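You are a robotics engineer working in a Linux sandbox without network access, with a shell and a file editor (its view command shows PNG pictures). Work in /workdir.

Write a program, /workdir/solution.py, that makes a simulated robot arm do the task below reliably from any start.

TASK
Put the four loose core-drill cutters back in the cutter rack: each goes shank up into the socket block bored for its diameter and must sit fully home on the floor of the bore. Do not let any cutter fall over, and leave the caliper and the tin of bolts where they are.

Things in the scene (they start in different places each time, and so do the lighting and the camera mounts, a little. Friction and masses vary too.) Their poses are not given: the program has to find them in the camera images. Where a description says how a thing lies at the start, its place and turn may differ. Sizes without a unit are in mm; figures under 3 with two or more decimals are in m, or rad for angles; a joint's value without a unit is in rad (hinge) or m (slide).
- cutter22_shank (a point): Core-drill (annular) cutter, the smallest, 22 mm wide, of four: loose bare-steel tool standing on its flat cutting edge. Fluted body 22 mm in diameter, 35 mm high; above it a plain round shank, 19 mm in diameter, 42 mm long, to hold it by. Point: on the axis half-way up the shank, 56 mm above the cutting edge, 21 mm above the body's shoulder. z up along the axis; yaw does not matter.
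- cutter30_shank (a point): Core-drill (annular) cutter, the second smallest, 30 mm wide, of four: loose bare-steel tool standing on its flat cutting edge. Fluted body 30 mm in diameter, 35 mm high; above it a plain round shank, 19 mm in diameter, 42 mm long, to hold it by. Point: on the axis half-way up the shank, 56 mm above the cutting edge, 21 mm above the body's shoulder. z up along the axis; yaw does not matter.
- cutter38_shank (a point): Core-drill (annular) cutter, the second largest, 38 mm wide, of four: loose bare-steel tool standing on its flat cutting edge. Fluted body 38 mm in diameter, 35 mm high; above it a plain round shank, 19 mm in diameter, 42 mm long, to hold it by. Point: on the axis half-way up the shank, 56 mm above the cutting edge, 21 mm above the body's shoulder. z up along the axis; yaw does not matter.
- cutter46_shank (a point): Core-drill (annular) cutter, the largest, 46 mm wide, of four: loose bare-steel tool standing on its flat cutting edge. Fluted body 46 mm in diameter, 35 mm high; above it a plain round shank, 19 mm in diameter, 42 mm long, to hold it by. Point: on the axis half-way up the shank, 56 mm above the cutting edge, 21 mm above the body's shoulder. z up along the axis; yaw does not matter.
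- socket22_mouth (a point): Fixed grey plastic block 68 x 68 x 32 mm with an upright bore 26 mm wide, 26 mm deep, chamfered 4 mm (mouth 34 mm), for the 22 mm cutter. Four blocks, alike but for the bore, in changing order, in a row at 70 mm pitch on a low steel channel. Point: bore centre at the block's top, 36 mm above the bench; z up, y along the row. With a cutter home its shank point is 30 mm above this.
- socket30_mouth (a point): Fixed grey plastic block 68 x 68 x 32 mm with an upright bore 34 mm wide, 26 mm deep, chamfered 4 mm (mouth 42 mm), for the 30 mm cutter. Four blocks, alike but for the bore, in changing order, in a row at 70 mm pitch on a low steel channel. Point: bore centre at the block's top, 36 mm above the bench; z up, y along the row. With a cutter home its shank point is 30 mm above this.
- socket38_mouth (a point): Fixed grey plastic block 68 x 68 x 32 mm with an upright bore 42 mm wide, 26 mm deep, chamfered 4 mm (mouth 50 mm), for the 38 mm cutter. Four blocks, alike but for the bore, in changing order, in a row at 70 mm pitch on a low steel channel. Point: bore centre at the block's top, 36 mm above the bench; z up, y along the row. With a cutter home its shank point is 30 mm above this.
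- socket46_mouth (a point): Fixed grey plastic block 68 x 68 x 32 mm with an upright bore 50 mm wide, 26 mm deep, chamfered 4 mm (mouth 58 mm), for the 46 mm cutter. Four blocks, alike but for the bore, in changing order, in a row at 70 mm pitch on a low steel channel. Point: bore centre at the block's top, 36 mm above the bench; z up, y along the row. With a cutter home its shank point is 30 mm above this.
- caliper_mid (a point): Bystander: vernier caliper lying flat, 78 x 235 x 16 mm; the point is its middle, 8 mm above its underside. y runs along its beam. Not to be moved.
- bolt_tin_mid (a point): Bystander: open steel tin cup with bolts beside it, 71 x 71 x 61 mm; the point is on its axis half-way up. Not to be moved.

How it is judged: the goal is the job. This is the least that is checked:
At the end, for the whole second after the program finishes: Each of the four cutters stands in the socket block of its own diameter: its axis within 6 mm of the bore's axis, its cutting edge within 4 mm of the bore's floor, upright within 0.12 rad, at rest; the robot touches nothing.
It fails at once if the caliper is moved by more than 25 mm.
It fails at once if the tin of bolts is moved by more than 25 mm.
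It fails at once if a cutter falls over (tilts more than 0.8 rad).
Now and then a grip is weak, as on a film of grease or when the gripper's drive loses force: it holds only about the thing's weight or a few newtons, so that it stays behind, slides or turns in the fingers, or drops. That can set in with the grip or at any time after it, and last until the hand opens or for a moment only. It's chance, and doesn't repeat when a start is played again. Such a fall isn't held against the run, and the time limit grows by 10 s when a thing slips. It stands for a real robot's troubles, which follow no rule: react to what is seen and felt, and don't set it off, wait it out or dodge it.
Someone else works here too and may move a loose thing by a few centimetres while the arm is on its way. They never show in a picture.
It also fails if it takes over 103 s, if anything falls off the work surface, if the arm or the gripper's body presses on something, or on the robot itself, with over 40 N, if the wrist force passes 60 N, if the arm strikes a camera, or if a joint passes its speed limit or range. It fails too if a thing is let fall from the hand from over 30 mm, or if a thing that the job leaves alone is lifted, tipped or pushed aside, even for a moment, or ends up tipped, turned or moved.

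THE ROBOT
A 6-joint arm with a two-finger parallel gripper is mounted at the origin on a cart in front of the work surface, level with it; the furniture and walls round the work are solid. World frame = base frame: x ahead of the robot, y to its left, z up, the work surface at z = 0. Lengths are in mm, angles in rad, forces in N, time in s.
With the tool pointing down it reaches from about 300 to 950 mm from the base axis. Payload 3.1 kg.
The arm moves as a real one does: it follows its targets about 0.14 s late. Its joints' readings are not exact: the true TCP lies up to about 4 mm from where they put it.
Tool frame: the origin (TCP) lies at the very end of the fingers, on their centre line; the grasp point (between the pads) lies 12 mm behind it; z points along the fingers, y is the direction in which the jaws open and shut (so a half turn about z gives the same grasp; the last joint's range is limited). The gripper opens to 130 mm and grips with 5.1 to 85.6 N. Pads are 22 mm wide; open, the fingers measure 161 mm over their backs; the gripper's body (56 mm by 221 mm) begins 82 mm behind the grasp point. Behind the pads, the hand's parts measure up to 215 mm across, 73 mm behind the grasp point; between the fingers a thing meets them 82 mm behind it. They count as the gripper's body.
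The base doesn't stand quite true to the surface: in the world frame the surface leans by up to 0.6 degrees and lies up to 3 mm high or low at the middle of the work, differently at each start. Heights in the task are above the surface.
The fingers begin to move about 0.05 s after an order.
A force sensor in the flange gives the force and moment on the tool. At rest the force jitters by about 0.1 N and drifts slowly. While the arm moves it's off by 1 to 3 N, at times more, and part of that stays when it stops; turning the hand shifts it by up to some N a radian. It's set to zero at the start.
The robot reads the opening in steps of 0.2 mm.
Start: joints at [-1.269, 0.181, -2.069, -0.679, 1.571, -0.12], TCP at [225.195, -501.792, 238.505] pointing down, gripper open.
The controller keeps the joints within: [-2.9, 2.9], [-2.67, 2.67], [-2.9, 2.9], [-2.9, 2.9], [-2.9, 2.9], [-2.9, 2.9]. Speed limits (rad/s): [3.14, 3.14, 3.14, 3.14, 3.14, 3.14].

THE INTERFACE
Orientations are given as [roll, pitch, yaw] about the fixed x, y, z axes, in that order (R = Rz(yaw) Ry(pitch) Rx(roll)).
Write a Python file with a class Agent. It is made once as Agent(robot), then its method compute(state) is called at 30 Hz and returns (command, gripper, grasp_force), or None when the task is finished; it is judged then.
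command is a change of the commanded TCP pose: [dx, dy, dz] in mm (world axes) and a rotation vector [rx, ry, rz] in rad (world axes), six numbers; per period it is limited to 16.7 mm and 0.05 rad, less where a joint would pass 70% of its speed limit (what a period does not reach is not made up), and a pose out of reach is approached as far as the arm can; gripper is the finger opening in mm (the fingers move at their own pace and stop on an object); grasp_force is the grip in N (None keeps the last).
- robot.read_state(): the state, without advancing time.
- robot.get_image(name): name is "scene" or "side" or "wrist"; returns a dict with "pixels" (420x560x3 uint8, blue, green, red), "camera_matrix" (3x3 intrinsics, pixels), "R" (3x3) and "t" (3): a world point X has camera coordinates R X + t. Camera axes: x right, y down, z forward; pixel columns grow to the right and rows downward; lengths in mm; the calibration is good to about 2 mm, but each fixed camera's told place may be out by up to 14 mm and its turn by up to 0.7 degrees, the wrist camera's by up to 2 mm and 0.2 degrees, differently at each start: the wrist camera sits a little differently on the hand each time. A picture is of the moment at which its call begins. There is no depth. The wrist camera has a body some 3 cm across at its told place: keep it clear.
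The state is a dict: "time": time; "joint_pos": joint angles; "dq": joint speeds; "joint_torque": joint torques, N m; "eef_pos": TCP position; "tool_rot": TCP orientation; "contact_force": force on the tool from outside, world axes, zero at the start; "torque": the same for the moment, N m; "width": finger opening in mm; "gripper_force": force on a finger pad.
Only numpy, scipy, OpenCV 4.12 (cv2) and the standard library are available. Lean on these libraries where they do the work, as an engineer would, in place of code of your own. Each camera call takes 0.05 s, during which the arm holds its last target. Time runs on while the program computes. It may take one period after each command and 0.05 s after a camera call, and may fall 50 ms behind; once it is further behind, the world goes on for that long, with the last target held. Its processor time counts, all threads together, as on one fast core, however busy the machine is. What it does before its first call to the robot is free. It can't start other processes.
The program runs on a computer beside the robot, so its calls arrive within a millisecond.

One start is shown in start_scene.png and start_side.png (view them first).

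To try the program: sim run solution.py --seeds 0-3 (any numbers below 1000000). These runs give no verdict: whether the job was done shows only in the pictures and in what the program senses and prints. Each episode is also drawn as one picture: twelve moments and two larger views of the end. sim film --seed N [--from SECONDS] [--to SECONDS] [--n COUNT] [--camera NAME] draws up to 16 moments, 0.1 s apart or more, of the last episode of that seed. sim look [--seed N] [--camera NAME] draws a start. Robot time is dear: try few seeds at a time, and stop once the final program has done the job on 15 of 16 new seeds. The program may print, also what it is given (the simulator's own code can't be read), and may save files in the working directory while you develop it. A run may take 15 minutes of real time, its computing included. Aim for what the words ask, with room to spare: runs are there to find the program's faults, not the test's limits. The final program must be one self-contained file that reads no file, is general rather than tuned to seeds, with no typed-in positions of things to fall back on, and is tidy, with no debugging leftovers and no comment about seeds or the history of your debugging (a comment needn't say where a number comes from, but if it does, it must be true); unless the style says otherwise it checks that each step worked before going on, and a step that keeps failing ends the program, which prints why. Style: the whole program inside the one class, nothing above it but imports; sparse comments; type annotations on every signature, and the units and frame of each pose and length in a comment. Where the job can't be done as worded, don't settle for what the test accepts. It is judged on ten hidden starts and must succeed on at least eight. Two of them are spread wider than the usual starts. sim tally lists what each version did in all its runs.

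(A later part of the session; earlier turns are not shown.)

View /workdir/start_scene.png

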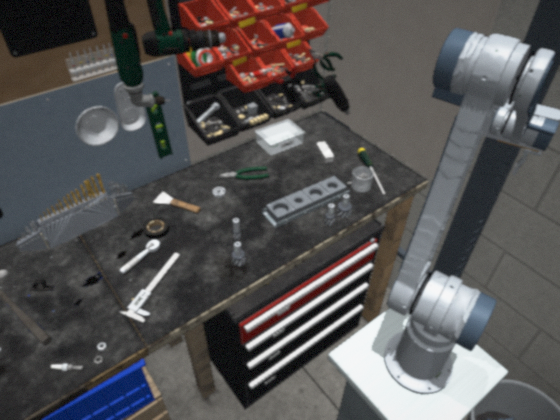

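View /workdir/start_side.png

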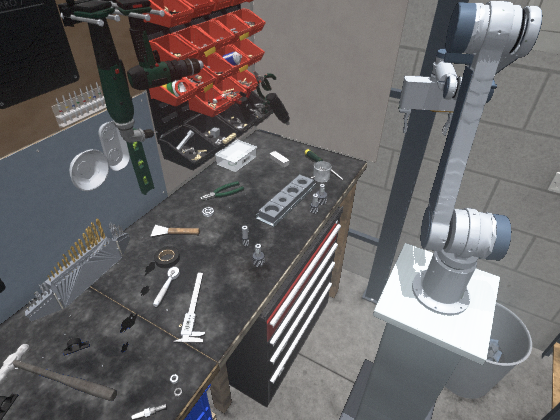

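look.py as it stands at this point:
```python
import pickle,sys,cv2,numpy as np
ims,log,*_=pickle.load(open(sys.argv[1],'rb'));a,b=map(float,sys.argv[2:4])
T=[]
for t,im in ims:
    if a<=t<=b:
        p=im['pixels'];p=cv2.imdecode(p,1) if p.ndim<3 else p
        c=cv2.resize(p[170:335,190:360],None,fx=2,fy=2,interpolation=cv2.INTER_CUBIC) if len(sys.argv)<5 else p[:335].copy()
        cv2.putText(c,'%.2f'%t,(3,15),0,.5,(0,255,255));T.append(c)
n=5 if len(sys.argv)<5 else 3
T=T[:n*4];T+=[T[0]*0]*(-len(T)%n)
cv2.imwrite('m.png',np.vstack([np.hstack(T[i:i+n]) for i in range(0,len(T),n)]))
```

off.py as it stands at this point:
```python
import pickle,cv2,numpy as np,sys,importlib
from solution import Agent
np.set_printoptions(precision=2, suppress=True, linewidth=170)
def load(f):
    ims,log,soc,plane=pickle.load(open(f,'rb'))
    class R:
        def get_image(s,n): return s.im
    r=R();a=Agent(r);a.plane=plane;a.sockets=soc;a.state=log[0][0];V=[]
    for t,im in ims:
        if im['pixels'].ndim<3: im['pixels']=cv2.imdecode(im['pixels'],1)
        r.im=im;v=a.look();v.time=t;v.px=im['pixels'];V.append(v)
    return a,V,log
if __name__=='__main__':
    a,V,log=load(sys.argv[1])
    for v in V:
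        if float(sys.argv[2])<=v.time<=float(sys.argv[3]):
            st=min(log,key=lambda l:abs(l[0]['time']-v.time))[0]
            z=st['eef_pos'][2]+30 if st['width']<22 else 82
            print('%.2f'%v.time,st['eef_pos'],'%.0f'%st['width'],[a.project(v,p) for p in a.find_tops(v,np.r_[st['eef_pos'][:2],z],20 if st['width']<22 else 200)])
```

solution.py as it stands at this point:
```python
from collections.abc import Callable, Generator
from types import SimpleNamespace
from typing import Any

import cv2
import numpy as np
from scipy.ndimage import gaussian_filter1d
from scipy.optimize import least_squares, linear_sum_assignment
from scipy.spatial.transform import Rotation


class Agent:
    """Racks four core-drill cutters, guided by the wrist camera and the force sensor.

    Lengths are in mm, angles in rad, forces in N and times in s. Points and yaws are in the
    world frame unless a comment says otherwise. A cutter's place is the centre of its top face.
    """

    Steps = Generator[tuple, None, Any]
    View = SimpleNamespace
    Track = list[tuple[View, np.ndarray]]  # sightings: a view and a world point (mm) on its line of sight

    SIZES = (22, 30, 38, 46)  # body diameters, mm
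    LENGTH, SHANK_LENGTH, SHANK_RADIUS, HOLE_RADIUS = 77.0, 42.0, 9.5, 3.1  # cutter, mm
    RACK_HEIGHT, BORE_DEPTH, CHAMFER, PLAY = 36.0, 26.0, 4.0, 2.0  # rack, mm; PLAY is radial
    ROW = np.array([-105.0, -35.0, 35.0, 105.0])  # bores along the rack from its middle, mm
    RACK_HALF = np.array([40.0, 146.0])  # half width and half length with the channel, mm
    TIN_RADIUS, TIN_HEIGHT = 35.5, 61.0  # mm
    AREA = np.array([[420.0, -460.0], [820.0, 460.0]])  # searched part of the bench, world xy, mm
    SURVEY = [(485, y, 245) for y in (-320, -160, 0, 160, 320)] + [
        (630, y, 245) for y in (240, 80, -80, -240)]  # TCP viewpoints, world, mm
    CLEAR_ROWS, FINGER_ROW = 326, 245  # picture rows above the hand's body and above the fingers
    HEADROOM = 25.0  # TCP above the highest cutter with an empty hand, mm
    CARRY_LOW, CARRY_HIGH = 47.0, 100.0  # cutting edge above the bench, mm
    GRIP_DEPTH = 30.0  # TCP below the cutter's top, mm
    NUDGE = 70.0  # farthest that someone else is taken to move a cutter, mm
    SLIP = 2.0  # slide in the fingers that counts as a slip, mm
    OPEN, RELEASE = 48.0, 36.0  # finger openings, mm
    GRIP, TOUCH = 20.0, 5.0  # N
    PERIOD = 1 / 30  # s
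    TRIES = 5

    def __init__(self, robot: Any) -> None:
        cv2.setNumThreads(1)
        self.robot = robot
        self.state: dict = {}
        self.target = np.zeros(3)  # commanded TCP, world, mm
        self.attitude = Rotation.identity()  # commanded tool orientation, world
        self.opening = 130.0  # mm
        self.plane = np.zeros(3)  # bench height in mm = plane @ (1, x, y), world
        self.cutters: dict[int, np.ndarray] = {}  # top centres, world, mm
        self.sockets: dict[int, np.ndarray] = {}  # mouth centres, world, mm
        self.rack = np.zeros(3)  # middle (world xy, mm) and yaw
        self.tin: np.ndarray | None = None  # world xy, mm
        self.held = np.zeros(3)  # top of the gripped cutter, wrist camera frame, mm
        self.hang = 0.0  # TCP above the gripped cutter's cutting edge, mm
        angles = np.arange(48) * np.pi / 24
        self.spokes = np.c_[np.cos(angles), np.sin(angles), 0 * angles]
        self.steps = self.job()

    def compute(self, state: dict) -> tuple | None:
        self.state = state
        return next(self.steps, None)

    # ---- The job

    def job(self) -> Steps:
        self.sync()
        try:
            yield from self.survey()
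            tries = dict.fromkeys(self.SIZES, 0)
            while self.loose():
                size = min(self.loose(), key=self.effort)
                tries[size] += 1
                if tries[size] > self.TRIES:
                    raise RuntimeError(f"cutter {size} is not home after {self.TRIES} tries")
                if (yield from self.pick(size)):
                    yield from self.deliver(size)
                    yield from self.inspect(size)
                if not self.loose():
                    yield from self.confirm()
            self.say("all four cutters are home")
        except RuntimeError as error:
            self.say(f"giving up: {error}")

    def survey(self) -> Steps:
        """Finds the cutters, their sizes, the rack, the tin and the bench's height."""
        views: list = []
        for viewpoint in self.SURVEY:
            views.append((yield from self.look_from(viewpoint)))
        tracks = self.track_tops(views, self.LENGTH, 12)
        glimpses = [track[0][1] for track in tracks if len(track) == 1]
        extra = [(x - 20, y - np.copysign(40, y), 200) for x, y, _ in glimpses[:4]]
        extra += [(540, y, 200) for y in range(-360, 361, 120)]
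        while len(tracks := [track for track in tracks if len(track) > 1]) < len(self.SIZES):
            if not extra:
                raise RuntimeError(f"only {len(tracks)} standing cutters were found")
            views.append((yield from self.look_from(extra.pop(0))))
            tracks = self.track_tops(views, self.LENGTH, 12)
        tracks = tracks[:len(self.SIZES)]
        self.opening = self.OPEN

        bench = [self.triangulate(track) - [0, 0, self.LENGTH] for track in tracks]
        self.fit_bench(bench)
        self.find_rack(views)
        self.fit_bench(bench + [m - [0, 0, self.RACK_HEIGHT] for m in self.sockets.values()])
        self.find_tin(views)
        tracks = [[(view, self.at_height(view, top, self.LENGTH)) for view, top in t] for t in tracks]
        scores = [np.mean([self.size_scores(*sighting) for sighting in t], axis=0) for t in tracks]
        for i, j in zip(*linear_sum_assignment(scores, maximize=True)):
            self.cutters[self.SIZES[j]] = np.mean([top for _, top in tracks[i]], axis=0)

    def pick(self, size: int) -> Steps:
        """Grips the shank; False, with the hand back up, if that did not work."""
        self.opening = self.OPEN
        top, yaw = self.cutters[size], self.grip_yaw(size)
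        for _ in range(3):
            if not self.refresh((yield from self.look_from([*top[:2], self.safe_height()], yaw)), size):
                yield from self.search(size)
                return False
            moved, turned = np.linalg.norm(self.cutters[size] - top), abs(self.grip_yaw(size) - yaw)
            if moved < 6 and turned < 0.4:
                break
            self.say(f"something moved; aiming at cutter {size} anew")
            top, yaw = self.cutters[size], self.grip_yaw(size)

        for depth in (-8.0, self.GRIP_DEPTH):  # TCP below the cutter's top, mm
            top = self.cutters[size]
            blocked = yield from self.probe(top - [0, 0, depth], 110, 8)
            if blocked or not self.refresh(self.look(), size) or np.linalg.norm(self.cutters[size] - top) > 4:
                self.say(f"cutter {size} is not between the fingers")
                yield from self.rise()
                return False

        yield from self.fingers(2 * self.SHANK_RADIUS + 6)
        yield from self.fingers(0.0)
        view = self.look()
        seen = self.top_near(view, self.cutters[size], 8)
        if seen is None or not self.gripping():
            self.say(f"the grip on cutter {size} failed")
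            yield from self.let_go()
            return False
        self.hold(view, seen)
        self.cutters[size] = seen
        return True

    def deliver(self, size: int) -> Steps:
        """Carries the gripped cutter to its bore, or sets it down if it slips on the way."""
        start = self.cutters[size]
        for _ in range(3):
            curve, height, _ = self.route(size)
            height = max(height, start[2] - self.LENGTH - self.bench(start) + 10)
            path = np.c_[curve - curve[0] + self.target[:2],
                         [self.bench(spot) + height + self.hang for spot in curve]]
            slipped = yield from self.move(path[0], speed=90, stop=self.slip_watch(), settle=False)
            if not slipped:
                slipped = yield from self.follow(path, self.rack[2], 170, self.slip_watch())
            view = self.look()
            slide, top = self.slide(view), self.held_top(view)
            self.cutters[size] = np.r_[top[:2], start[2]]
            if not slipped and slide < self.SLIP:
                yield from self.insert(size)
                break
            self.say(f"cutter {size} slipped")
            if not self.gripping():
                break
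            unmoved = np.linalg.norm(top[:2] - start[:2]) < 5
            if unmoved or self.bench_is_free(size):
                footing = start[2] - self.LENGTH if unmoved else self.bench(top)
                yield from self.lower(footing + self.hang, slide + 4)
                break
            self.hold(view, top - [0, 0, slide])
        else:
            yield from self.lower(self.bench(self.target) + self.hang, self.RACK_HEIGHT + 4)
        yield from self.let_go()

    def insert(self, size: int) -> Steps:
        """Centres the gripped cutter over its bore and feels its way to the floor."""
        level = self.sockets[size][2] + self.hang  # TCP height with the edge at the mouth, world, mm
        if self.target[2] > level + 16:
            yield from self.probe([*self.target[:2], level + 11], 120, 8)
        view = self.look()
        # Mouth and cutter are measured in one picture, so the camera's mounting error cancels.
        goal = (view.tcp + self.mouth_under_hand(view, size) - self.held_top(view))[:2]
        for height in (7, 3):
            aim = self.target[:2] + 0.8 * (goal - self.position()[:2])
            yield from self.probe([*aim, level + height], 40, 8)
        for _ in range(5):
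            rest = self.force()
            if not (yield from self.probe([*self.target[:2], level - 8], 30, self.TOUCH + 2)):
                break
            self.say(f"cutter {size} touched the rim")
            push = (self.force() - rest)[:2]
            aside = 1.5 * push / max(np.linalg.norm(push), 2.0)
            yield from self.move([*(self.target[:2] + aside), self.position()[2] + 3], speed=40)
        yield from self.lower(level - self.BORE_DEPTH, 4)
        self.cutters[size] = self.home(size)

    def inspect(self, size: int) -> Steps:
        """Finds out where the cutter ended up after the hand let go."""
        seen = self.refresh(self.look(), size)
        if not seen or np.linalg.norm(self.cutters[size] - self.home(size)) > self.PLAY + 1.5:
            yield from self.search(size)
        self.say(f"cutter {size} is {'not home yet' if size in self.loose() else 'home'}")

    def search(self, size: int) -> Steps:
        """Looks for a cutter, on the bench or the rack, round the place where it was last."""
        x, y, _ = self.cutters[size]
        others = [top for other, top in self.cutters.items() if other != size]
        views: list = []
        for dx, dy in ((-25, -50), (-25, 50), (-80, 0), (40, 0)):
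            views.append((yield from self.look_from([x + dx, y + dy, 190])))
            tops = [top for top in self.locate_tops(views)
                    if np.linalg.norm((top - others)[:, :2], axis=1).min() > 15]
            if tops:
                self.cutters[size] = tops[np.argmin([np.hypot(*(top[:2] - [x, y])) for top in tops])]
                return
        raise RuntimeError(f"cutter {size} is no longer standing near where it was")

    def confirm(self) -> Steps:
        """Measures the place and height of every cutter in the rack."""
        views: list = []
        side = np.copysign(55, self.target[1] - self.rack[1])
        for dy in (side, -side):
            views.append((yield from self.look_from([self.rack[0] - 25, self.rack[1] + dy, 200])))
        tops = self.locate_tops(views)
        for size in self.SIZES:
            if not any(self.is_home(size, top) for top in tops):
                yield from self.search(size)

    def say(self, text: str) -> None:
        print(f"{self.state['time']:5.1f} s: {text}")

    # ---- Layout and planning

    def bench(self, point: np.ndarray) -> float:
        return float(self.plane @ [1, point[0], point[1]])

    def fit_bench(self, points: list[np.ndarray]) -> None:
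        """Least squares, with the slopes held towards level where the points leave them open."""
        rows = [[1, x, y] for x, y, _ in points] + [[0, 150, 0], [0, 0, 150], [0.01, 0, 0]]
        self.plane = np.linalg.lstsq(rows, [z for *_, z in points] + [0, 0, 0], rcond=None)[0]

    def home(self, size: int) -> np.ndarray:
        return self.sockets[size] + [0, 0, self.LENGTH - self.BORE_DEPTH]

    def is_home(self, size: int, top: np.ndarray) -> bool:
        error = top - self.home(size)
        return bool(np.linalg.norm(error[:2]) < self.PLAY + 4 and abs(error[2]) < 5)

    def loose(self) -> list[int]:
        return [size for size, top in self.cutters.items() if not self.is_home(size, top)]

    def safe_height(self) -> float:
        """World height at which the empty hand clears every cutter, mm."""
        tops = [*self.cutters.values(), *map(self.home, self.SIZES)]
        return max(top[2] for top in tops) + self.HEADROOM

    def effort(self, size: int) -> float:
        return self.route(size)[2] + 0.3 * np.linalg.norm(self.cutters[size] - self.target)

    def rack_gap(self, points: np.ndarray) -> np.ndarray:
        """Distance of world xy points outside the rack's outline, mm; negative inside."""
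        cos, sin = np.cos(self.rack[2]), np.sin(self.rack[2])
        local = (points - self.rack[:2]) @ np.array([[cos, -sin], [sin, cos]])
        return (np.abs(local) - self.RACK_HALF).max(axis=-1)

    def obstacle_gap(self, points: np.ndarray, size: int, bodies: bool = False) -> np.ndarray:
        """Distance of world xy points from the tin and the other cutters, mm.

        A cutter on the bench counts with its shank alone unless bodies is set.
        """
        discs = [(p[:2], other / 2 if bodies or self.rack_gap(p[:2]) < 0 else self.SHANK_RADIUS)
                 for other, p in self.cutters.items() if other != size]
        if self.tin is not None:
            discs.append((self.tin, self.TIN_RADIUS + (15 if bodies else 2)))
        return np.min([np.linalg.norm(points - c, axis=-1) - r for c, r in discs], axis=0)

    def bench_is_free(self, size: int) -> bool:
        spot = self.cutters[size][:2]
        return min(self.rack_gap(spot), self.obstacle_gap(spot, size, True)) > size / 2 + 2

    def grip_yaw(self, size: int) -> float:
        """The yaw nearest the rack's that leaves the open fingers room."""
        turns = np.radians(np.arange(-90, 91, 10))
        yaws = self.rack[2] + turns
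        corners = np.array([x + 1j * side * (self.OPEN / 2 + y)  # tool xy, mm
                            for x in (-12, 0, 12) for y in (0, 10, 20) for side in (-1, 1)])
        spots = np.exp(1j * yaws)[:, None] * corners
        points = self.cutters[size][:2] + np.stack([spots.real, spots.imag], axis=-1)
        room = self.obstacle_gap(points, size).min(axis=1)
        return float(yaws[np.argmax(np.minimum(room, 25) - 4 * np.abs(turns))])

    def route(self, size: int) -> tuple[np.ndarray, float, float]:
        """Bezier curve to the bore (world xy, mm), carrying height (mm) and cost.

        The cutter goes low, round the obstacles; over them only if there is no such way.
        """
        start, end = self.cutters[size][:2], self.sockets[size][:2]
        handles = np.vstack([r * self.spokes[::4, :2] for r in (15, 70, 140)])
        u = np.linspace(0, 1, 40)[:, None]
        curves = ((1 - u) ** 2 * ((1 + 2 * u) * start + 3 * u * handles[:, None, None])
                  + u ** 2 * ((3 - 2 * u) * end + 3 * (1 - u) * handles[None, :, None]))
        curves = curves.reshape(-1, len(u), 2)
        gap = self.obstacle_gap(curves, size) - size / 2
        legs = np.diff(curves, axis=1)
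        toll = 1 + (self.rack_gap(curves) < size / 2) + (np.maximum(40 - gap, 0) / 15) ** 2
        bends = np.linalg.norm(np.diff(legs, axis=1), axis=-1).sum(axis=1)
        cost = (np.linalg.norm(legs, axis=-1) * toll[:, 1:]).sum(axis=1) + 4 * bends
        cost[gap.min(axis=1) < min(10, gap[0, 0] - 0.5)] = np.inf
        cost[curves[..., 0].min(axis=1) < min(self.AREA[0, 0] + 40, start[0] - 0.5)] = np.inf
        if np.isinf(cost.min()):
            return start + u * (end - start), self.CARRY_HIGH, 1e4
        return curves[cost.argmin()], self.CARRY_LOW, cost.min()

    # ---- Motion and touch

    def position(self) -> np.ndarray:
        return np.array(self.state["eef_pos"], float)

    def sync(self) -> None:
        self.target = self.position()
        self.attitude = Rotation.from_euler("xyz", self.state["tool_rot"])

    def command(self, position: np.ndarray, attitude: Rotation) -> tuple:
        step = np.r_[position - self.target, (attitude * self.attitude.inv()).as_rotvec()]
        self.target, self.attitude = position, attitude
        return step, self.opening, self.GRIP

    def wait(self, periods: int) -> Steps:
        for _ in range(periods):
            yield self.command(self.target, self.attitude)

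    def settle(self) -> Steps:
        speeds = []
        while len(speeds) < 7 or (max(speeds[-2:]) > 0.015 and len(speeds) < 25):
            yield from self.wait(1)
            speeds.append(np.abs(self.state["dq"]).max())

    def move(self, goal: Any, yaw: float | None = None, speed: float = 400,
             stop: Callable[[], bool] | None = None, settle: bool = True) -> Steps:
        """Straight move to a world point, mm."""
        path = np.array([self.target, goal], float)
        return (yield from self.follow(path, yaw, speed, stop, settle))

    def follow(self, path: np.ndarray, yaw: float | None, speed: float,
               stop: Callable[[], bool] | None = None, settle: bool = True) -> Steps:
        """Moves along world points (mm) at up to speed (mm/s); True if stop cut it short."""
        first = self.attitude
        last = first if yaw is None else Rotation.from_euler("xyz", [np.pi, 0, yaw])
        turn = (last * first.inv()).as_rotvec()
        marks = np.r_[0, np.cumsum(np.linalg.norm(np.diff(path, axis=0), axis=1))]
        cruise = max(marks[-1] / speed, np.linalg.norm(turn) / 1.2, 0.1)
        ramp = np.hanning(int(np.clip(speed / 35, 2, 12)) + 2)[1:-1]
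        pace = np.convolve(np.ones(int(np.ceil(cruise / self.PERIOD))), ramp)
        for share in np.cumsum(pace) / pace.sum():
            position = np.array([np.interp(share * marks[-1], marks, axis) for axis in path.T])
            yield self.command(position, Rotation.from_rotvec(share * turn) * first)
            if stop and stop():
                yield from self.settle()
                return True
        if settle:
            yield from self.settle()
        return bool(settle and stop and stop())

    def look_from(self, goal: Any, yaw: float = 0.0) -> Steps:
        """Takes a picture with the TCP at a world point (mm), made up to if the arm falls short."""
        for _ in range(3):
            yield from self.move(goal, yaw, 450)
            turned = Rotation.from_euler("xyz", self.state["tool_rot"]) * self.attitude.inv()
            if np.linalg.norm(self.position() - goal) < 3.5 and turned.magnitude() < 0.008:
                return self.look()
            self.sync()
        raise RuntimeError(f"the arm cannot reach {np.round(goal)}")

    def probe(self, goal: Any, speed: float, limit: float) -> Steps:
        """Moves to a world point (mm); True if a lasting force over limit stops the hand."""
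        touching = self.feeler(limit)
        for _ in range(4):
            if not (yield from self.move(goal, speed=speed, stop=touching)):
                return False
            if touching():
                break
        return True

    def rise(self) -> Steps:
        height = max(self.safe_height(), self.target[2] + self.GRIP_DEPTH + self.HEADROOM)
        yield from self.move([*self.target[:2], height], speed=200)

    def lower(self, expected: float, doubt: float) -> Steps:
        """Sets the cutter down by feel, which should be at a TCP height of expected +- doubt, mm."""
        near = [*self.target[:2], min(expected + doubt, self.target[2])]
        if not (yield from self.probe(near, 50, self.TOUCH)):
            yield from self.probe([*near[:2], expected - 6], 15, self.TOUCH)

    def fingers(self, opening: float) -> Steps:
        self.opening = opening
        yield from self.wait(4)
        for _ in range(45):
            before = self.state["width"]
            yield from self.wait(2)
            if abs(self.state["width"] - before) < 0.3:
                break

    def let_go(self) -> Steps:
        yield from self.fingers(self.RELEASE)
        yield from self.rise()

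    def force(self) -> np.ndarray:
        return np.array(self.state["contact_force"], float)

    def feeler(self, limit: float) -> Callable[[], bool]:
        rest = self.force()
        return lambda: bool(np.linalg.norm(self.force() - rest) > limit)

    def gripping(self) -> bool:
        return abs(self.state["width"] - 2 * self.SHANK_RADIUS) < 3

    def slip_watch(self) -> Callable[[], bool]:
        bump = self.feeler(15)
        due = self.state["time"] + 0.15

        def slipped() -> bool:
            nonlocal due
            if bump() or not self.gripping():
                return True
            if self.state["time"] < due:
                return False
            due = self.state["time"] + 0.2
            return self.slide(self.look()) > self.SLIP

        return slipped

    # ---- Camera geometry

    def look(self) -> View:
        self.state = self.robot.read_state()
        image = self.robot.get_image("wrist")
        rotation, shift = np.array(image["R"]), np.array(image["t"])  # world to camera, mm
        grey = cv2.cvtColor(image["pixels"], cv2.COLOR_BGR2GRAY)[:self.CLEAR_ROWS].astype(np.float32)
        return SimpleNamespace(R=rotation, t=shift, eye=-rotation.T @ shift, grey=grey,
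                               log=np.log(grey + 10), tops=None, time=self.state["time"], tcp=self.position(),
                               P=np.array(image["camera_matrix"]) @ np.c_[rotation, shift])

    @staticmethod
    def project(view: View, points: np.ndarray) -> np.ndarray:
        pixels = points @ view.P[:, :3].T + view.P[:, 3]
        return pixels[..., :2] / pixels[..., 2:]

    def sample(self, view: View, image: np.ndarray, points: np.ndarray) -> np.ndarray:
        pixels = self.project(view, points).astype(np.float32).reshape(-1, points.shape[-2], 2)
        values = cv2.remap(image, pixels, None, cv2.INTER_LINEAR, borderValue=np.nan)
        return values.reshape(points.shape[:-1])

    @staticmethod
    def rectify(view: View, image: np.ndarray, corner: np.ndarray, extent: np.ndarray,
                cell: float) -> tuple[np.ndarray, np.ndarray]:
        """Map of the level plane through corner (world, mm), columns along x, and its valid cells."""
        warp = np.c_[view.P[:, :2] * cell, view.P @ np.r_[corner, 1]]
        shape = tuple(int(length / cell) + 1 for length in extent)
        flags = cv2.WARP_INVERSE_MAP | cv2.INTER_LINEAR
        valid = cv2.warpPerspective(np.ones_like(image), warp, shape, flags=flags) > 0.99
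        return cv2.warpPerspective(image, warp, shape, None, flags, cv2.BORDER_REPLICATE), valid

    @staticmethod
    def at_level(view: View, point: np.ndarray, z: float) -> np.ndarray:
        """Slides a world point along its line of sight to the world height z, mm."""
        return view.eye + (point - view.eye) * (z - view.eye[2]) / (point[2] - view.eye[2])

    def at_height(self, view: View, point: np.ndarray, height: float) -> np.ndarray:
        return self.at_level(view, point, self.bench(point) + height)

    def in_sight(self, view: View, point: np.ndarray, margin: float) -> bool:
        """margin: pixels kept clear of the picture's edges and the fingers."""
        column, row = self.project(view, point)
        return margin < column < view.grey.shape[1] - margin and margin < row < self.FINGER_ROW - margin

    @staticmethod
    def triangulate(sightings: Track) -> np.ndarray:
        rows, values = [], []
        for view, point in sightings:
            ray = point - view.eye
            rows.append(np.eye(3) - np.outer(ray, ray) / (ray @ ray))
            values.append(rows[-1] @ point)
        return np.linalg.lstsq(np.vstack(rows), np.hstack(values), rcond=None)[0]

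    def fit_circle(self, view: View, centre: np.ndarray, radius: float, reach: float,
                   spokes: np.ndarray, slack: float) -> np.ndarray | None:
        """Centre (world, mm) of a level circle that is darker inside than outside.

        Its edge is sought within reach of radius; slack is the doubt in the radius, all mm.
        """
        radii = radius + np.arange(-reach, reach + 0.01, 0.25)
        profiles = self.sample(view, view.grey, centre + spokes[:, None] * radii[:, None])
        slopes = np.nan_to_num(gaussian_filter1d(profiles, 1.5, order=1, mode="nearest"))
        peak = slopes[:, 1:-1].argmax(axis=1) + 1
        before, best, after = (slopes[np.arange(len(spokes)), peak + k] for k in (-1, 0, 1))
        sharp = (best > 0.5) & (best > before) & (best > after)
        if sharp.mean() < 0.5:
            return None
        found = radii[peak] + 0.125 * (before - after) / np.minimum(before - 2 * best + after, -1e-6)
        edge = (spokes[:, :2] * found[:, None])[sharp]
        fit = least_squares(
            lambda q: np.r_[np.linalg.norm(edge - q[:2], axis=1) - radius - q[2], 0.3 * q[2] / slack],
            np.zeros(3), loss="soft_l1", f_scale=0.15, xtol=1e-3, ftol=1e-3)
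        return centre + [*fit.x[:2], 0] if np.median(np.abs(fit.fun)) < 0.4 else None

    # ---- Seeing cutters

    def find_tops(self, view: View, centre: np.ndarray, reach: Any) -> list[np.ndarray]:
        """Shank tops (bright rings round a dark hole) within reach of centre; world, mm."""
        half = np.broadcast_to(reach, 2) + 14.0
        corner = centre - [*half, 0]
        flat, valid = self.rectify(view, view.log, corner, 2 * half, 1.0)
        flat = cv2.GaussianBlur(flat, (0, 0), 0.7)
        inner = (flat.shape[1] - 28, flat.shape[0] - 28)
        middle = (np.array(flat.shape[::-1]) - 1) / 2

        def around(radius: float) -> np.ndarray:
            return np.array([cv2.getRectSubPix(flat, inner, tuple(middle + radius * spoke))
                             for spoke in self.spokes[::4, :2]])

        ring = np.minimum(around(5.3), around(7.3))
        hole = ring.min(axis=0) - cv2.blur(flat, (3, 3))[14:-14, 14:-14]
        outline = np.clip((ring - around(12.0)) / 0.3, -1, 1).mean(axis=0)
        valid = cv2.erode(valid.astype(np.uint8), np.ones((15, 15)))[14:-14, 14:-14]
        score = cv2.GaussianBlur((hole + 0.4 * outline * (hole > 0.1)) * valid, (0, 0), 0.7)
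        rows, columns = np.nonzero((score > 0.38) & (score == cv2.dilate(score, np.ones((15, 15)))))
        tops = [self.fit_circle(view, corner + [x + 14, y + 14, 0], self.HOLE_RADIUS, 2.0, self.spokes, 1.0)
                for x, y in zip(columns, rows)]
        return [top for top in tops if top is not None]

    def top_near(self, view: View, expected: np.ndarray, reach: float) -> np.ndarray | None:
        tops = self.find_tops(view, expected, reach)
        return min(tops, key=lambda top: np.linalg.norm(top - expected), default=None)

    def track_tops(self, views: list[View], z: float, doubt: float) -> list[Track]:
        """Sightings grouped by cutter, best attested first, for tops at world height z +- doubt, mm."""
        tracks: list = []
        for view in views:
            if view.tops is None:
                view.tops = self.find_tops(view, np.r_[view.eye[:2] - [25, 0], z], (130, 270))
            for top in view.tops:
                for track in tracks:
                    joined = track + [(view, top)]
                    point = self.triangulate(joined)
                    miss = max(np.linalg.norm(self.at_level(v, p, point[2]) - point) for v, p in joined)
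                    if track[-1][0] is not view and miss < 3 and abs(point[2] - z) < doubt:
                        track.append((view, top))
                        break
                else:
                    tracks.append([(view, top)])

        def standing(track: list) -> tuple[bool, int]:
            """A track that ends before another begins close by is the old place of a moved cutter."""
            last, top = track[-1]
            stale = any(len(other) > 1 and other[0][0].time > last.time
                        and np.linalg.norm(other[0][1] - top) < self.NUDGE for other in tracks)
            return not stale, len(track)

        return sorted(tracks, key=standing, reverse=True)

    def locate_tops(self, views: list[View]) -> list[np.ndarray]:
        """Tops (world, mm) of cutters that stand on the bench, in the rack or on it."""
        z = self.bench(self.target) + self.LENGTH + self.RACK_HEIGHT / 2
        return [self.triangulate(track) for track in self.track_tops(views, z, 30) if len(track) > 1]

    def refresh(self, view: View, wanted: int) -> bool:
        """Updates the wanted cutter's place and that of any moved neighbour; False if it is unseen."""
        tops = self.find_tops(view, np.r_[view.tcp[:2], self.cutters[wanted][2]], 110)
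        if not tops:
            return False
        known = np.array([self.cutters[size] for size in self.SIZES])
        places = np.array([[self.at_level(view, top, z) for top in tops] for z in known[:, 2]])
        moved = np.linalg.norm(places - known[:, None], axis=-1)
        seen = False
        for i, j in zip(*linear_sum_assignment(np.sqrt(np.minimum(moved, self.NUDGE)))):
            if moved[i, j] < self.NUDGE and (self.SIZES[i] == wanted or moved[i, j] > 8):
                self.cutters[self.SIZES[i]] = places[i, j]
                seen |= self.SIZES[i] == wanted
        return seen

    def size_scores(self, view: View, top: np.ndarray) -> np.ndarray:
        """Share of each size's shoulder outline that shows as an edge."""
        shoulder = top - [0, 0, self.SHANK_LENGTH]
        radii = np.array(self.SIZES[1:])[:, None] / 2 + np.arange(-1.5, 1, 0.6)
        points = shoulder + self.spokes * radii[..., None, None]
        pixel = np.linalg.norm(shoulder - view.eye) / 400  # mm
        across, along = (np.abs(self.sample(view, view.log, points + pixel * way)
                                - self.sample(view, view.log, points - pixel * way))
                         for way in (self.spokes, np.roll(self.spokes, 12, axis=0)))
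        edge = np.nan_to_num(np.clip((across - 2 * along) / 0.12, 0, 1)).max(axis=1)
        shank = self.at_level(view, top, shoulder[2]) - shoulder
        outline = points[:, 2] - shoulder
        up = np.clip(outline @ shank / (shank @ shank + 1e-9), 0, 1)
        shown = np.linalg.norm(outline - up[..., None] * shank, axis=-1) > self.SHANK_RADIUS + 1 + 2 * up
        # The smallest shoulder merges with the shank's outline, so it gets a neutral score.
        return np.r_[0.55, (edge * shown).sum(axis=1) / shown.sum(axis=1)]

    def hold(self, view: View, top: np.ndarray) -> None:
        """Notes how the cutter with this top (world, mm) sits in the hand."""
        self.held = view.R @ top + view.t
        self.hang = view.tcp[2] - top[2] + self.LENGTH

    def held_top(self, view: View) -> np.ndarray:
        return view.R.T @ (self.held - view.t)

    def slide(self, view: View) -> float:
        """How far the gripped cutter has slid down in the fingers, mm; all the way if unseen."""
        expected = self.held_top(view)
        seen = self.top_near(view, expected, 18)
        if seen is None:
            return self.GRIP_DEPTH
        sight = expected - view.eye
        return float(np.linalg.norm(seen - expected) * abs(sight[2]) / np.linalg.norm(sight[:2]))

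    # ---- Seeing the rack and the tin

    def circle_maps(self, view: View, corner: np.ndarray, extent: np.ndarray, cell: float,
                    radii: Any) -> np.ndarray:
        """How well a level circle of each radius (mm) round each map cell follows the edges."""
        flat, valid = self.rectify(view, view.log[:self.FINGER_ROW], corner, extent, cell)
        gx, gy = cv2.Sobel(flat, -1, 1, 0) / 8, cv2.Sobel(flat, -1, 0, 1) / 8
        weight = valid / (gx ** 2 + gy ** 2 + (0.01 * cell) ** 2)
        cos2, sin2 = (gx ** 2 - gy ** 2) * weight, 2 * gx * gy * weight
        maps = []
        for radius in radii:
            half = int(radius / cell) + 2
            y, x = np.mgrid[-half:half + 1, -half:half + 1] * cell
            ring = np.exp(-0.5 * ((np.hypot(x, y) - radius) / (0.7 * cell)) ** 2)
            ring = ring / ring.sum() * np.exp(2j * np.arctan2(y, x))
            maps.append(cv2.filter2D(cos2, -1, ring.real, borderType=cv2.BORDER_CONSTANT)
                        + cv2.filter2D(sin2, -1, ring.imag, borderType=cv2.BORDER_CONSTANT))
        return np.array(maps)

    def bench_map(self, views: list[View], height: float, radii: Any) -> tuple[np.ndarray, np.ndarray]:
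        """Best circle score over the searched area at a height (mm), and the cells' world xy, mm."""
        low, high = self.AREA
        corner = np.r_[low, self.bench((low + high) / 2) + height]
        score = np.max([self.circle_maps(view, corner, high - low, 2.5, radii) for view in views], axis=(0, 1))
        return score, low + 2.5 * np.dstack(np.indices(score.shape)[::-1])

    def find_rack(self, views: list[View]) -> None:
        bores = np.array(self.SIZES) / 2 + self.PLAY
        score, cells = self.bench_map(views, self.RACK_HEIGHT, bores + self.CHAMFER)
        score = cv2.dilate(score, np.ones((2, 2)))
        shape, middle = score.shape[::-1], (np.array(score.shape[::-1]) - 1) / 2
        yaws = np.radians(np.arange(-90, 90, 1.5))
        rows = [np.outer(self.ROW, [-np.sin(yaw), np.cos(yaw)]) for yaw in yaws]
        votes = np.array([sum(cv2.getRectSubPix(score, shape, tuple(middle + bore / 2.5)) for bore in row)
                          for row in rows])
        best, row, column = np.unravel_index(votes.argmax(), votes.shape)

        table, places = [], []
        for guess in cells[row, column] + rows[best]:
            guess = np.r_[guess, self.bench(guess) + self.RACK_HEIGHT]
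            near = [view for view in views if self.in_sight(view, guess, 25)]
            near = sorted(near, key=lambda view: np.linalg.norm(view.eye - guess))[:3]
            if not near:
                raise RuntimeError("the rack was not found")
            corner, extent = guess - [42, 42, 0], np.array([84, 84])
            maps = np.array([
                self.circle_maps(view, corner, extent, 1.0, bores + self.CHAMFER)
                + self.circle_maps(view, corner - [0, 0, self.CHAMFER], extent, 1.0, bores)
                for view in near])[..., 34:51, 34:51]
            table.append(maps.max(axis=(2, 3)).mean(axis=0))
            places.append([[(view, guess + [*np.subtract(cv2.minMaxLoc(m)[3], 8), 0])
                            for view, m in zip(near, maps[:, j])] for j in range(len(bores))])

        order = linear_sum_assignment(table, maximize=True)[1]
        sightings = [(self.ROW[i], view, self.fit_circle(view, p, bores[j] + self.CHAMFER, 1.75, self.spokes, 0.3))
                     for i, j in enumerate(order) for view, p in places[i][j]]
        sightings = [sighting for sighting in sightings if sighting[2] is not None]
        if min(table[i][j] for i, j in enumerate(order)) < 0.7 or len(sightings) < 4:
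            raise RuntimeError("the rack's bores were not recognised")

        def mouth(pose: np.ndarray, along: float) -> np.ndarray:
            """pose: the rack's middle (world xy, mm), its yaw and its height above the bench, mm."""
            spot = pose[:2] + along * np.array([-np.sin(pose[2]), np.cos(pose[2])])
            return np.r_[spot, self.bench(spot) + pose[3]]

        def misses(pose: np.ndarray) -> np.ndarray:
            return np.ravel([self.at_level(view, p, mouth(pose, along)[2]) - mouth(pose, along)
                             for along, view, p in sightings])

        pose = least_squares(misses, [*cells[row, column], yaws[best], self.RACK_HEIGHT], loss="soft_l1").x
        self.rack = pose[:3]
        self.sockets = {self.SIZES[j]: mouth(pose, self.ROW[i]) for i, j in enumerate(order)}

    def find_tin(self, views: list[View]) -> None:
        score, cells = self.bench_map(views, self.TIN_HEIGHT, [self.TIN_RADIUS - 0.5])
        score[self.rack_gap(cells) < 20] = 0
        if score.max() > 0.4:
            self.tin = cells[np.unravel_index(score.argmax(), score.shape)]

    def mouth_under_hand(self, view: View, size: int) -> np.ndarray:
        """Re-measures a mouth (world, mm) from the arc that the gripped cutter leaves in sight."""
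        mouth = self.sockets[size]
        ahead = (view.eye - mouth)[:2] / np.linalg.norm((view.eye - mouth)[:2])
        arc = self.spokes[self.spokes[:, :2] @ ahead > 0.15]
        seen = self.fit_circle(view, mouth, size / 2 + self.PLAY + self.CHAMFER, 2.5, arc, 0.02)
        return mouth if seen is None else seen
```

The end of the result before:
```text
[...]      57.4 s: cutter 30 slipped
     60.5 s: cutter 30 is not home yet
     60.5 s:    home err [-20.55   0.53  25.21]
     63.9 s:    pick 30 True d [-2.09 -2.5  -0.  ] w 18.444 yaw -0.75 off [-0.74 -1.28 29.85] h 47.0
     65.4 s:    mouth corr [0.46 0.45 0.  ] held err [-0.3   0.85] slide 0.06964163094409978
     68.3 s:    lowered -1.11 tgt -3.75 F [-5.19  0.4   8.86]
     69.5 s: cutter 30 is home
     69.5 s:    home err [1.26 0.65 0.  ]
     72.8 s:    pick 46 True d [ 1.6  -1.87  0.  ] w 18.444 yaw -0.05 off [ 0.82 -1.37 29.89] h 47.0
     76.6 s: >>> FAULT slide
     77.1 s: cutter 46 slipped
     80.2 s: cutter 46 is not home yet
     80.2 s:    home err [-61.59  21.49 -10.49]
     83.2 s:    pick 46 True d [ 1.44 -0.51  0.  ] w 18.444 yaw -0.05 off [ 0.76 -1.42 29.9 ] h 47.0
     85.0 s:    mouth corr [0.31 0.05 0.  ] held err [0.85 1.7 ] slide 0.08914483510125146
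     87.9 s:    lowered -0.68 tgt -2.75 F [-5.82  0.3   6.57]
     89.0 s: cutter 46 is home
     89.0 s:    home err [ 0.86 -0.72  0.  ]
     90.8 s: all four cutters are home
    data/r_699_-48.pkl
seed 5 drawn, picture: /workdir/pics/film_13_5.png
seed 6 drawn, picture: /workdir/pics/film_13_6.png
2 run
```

```bash
cd /workdir; python3 look.py data/r_665_34.pkl 44.9 49 full; cp m.png m1.png; python3 look.py data/r_665_34.pkl 24 29; python3 - <<'E'
from off import *
a,V,log=load('data/r_665_34.pkl')
for st,tg,o in log:
    if 24.3<st['time']<25.6 or 45.2<st['time']<46.1: print('%.2f'%st['time'],tg,st['eef_pos'],st['contact_force'],o,'%.1f %.1f'%(st['width'],st['gripper_force']))
E
```

View /workdir/m1.png

```text
Traceback (most recent call last):
  File "<stdin>", line 2, in <module>
  File "/workdir/off.py", line 11, in load
    r.im=im;v=a.look();v.time=t;v.px=im['pixels'];V.append(v)
              ~~~~~~^^
  File "/workdir/solution.py", line 437, in look
    self.state = self.robot.read_state()
                 ^^^^^^^^^^^^^^^^^^^^^
AttributeError: 'R' object has no attribute 'read_state'
```

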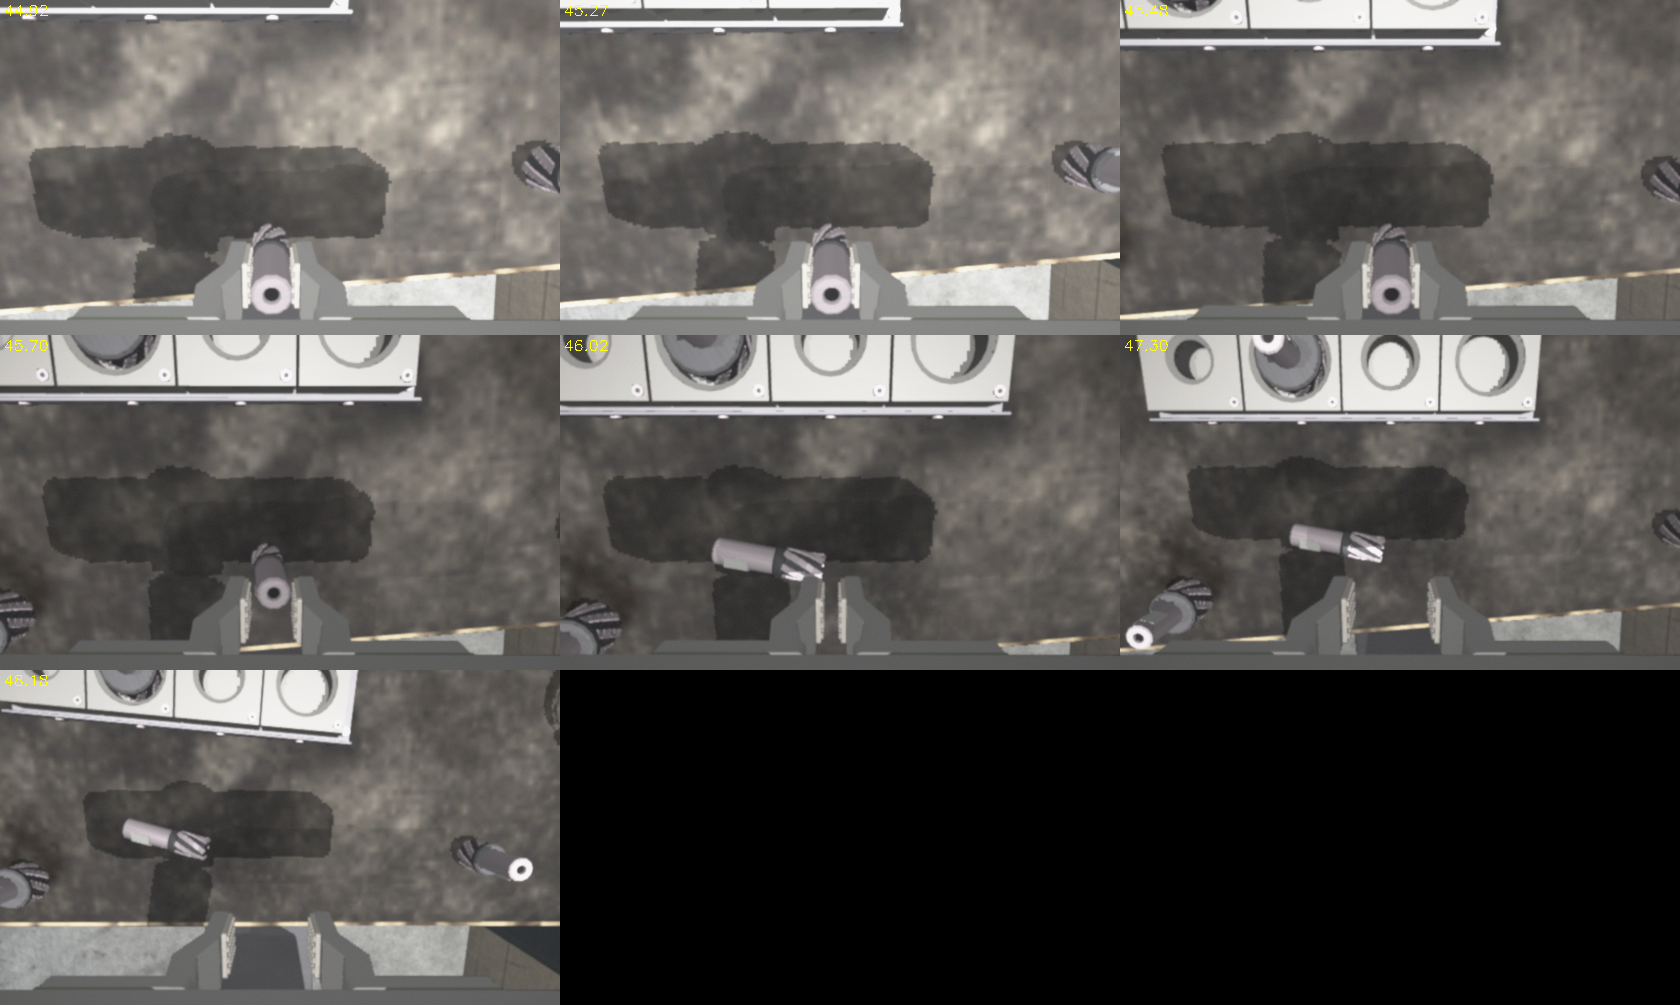

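```bash
cd /workdir; sed -i 's/        def get_image(s,n): return s.im/&\n        def read_state(s): return s.st/; s/r.im=im;v=/r.im=im;r.st=dict(min(log,key=lambda l:abs(l[0]["time"]-t))[0],time=t);v=/' off.py; python3 - <<'E'
from off import *
a,V,log=load('data/r_665_34.pkl')
for st,tg,o in log:
    if 24.3<st['time']<25.6: print('%.2f'%st['time'],tg,st['eef_pos'],st['contact_force'],o,'%.1f %.1f'%(st['width'],st['gripper_force']))
print([a.track_tops(V[:9],77,12)[-1][0][1]])
E
```

View /workdir/m.png

```text
24.32 [511.05  37.94  46.33] [511.42  36.63  46.63] [-2.08 -2.25  0.68] 0.0 18.4 20.0
24.35 [511.05  37.94  46.33] [511.48  36.62  46.62] [-2.3  -1.82  0.79] 0.0 18.4 20.0
24.38 [511.05  37.94  46.33] [511.54  36.4   46.63] [-1.28 -2.19 -0.13] 0.0 18.4 20.0
24.47 [511.05  37.94  47.75] [511.53  36.38  46.63] [-1.   -1.7  -0.57] 0.0 18.4 20.0
24.50 [511.05  37.94  50.59] [511.52  36.47  46.65] [-1.61 -1.71  0.09] 0.0 18.6 13.0
24.53 [511.05  37.94  53.43] [511.48  36.48  46.69] [-0.75 -1.94 -1.06] 0.0 18.8 9.6
24.62 [511.05  37.94  56.27] [510.47  36.62  48.97] [-1.17 -2.49 -0.66] 0.0 18.8 8.7
24.65 [511.05  37.94  59.1 ] [510.08  36.68  50.12] [-0.43 -2.16 -1.03] 0.0 18.8 8.7
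24.68 [511.05  37.94  61.94] [509.59  36.72  51.42] [-0.68 -1.97 -1.71] 0.0 18.8 8.7
24.72 [511.05  37.94  64.78] [509.48  36.72  53.33] [-1.3  -1.8  -1.61] 0.0 18.8 8.7
24.75 [511.05  37.94  67.62] [509.66  36.7   55.76] [-1.07 -2.24 -1.63] 0.0 18.8 8.7
24.83 [511.05  37.94  67.62] [510.64  36.44  62.63] [-1.14 -2.39 -0.06] 0.0 18.6 8.7
24.87 [511.05  37.94  67.62] [511.03  36.36  64.66] [-0.63 -2.6  -0.04] 0.0 18.6 8.7
24.90 [511.05  37.94  67.62] [511.17  36.52  65.96] [-1.04 -2.64  0.3 ] 0.0 18.6 8.7
24.93 [511.05  37.94  67.62] [511.19  36.8   66.72] [-1.63 -1.69 -0.55] 0.0 18.6 8.7
24.97 [511.05  37.94  67.62] [511.17  36.81  67.13] [-1.04 -2.24 -0.5 ] 0.0 18.4 8.7
25.00 [511.05  37.94  67.62] [511.13  36.9   67.36] [-1.44 -2.32 -0.77] 0.0 18.4 8.7
25.03 [511.05  37.94  67.62] [511.13  36.97  67.49] [-1.17 -2.39 -0.59] 0.0 18.4 8.7
25.07 [511.05  37.94  67.62] [511.12  37.07  67.56] [-0.99 -2.37 -0.73] 0.0 18.4 8.7
25.10 [511.05  37.94  67.62] [511.13  37.14  67.59] [-1.07 -2.61 -0.85] 0.0 18.4 8.7
25.18 [511.05  37.94  67.62] [511.16  37.29  67.64] [-0.86 -2.6  -0.77] 0.0 18.4 8.7
25.22 [511.05  37.94  67.62] [511.18  37.33  67.65] [-0.79 -2.65 -0.84] 0.0 18.4 8.7
25.25 [511.05  37.94  67.62] [511.2   37.38  67.67] [-1.2  -2.68 -0.97] 0.0 18.4 8.7
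25.28 [511.05  37.94  67.62] [511.22  37.41  67.68] [-1.16 -2.74 -0.84] 0.0 18.4 8.7
25.32 [511.05  37.94  67.62] [511.25  37.44  67.71] [-1.34 -2.51 -0.96] 0.0 18.4 8.7
25.35 [511.05  37.94  67.62] [511.28  37.47  67.73] [-1.23 -2.4  -1.05] 0.0 18.4 8.7
25.38 [511.05  37.94  67.62] [511.3   37.48  67.75] [-1.21 -2.46 -0.9 ] 0.0 18.4 8.7
25.42 [511.05  37.94  67.62] [511.32  37.5   67.77] [-1.48 -2.47 -0.66] 0.0 18.4 8.7
25.45 [511.05  37.94  67.62] [511.34  37.52  67.78] [-1.37 -2.34 -0.84] 0.0 18.4 8.7
25.48 [511.05  37.94  67.62] [511.35  37.53  67.8 ] [-1.26 -2.51 -0.72] 0.0 18.4 8.7
25.52 [511.05  37.94  67.62] [511.37  37.54  67.81] [-1.37 -2.36 -0.98] 0.0 18.4 8.7
25.55 [511.05  37.94  67.37] [511.38  37.55  67.83] [-1.49 -2.56 -0.91] 0.0 18.4 8.7
25.58 [511.05  37.94  66.87] [511.39  37.57  67.83] [-1.48 -2.43 -0.66] 0.0 18.4 8.7
[array([513.66, 554.55,  77.  ])]
```

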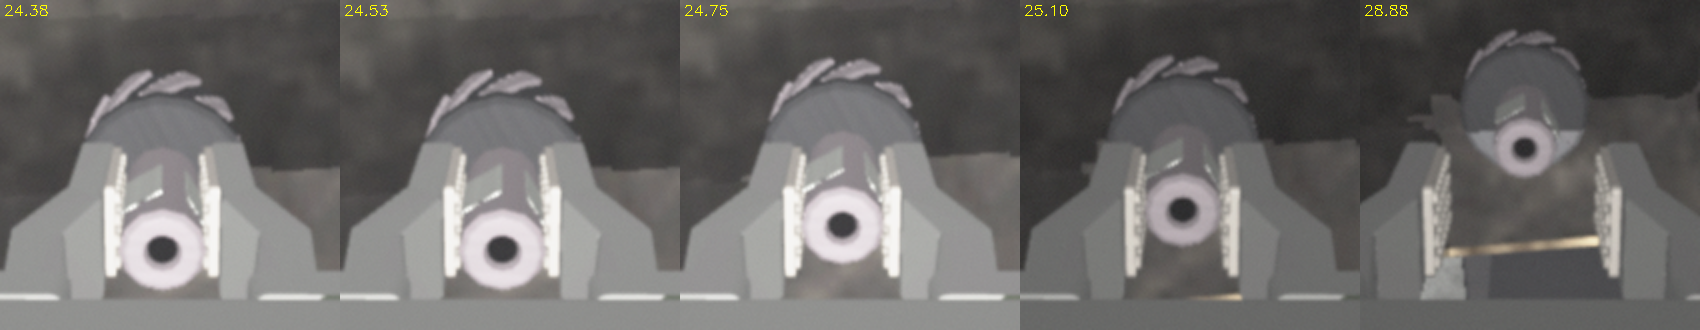

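```bash
cd /workdir; python3 - <<'E'
s=open('solution.py').read()
def rep(a,b,n=1):
    global s
    assert s.count(a)==n,(a,s.count(a))
    s=s.replace(a,b)
def block(start,end,new):
    global s
    i=s.index(start);j=s.index(end,i);s=s[:i]+new+s[j:]
rep("import numpy as np\n","import numpy as np\nfrom numpy.typing import ArrayLike\n")
rep("goal: Any","goal: ArrayLike",3);rep("reach: Any","reach: ArrayLike");rep("radii: Any","radii: ArrayLike",2)
rep("""        self.sockets: dict""","""        self.lost: set[int] = set()
        self.sockets: dict""")
rep("""                if not self.loose():
                    yield from self.confirm()
""","""                if not self.loose():
                    yield from self.confirm()
            if self.lost:
                raise RuntimeError(f"cutters {sorted(self.lost)} fell over or are out of sight")
""")
rep("""        raise RuntimeError(f"cutter {size} is no longer standing near where it was")""","""        self.say(f"cutter {size} is no longer standing near where it was")
        self.lost.add(size)""")
rep("""        self.say(f"cutter {size} is {'not home yet' if size in self.loose() else 'home'}")""",
"""        if size not in self.lost:
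            self.say(f"cutter {size} is {'not home yet' if size in self.loose() else 'home'}")""")
rep("""            if not any(self.is_home(size, top) for top in tops):""","""            if size not in self.lost and not any(self.is_home(size, top) for top in tops):""")
rep("""        return [size for size, top in self.cutters.items() if not self.is_home(size, top)]""",
"""        return [size for size, top in self.cutters.items()
                if size not in self.lost and not self.is_home(size, top)]""")
rep("""        start = self.cutters[size]
        for _ in range(3):""","""        start = self.cutters[size]
        speed = min(4.5 * size, 170)  # mm/s; narrow cutters topple more easily
        for _ in range(self.TRIES):""")
rep("self.rack[2], 170, self","self.rack[2], speed, self")
rep("""            if not (yield from self.probe([*self.target[:2], level - 8], 30, self.TOUCH + 2)):
                break
""","""            inside = [*self.target[:2], level - 8]
            if not self.gripping() or not (yield from self.probe(inside, 30, self.TOUCH + 2)):
                break
""")
rep("""        if not (yield from self.probe(near, 50, self.TOUCH)):""","""        if self.gripping() and not (yield from self.probe(near, 50, self.TOUCH)):""")
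block("    def feeler(","    def gripping(",'''    def feeler(self, limit: float) -> Callable[[], bool]:
        """Tells when the force has changed by more than limit or a gripped cutter is gone."""
        rest, holding = self.force(), self.gripping()

        def felt() -> bool:
            return bool(np.linalg.norm(self.force() - rest) > limit) or (holding and not self.gripping())

        return felt

''')
rep("""        bump = self.feeler(15)
""","""        bump, squeeze = self.feeler(15), self.state["gripper_force"]
""")
rep("""            if bump() or not self.gripping():""","""            if bump() or self.state["gripper_force"] < 0.7 * squeeze:""")
rep("""True if a lasting force over limit stops the hand.""","""True if a lasting force over limit or a drop stops it.""")
rep("""            if not slipped and slide < self.SLIP:""","""            if not slipped and slide <= self.SLIP:""")
rep("""                view.tops = self.find_tops(view, np.r_[view.eye[:2] - [25, 0], z], (130, 270))
""","""                view.tops = [top for top in self.find_tops(view, np.r_[view.eye[:2] - [25, 0], z], (130, 270))
                             if np.all((self.AREA[0] < top[:2]) & (top[:2] < self.AREA[1]))]
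""")
block("        sightings = [(self.ROW[i]","        def mouth(","""        if min(table[i][j] for i, j in enumerate(order)) < 0.9:
            raise RuntimeError("the rack's bores were not recognised")
        sightings = []
        for i, j in enumerate(order):
            for view, rough in places[i][j]:
                fine = self.fit_circle(view, rough, bores[j] + self.CHAMFER, 1.75, self.spokes, 0.3)
                sightings.append((self.ROW[i], view, rough if fine is None else fine))

""")
rep("if score.max() > 0.4:","if score.max() > 0.5:")
open('solution.py','w').write(s)
E
cat > stress.py <<'E'
from off import *
import glob
rng=np.random.default_rng(0)
def run(ims,log,fn):
    class R:
        def get_image(s,n): return s.im
        def read_state(s): return s.st
    r=R();a=Agent(r);it=iter(ims[:9])
    def lf(goal,yaw=0.):
        t,im=next(it);r.im=dict(im,pixels=np.clip(fn(im['px'].astype(np.float32)),0,255).astype(np.uint8));r.st=dict(log[0][0],time=t);return a.look();yield
    a.look_from=lf
    try: list(a.survey())
    except Exception as e: return repr(e)
    return np.array([a.cutters[k] for k in a.SIZES]),np.array([a.sockets[k] for k in a.SIZES]),a.tin
fns={'bright':lambda p:p*1.35,'dark':lambda p:p*.5+rng.normal(0,2,p.shape),'noisy':lambda p:p+rng.normal(0,6,p.shape),'blur':lambda p:cv2.GaussianBlur(p,(0,0),1.0),'flat':lambda p:255*(p/255)**.6}
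for f in sorted(glob.glob('data/r_*')):
    ims,log,*_=pickle.load(open(f,'rb'))
    for t,im in ims[:9]: im['px']=im['pixels'] if im['pixels'].ndim==3 else cv2.imdecode(im['pixels'],1)
    b=run(ims,log,lambda p:p);out=[]
    for n,fn in fns.items():
        c=run(ims,log,fn)
        out.append(n+' '+(c if isinstance(c,str) else '%.1f %.1f %s'%(abs(c[0]-b[0]).max(),abs(c[1]-b[1]).max(),'notin' if c[2] is None else '%.0f'%abs(c[2]-b[2]).max())))
    print(f,' | '.join(out))
E
python3 stress.py
```

```text
data/r_631_-110.pkl bright 0.2 0.5 0 | dark 0.1 0.2 0 | noisy 0.0 0.1 0 | blur 0.3 0.8 0 | flat 0.0 0.1 0
data/r_652_60.pkl bright RuntimeError("the rack's bores were not recognised") | dark 0.0 0.0 0 | noisy 0.1 0.3 0 | blur 0.2 0.5 0 | flat 0.1 0.0 0
data/r_665_34.pkl bright 0.2 0.3 0 | dark 0.0 0.1 0 | noisy 0.0 0.1 0 | blur 0.2 0.3 0 | flat 0.1 0.0 0
data/r_673_-2.pkl bright RuntimeError("the rack's bores were not recognised") | dark 0.1 0.1 0 | noisy 0.1 0.1 0 | blur 0.2 0.4 0 | flat 0.2 0.1 0
data/r_681_-18.pkl bright 0.3 0.4 0 | dark 0.0 0.0 0 | noisy 0.1 0.1 0 | blur 0.2 0.3 0 | flat 0.1 0.0 0
data/r_697_-123.pkl bright 0.1 0.2 2 | dark 0.1 0.1 2 | noisy 0.3 0.3 0 | blur 0.1 0.3 0 | flat 0.1 0.1 2
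data/r_699_-48.pkl bright 0.1 0.3 2 | dark 0.0 0.1 0 | noisy 0.1 0.1 2 | blur 0.1 0.3 0 | flat 0.1 0.0 2
```

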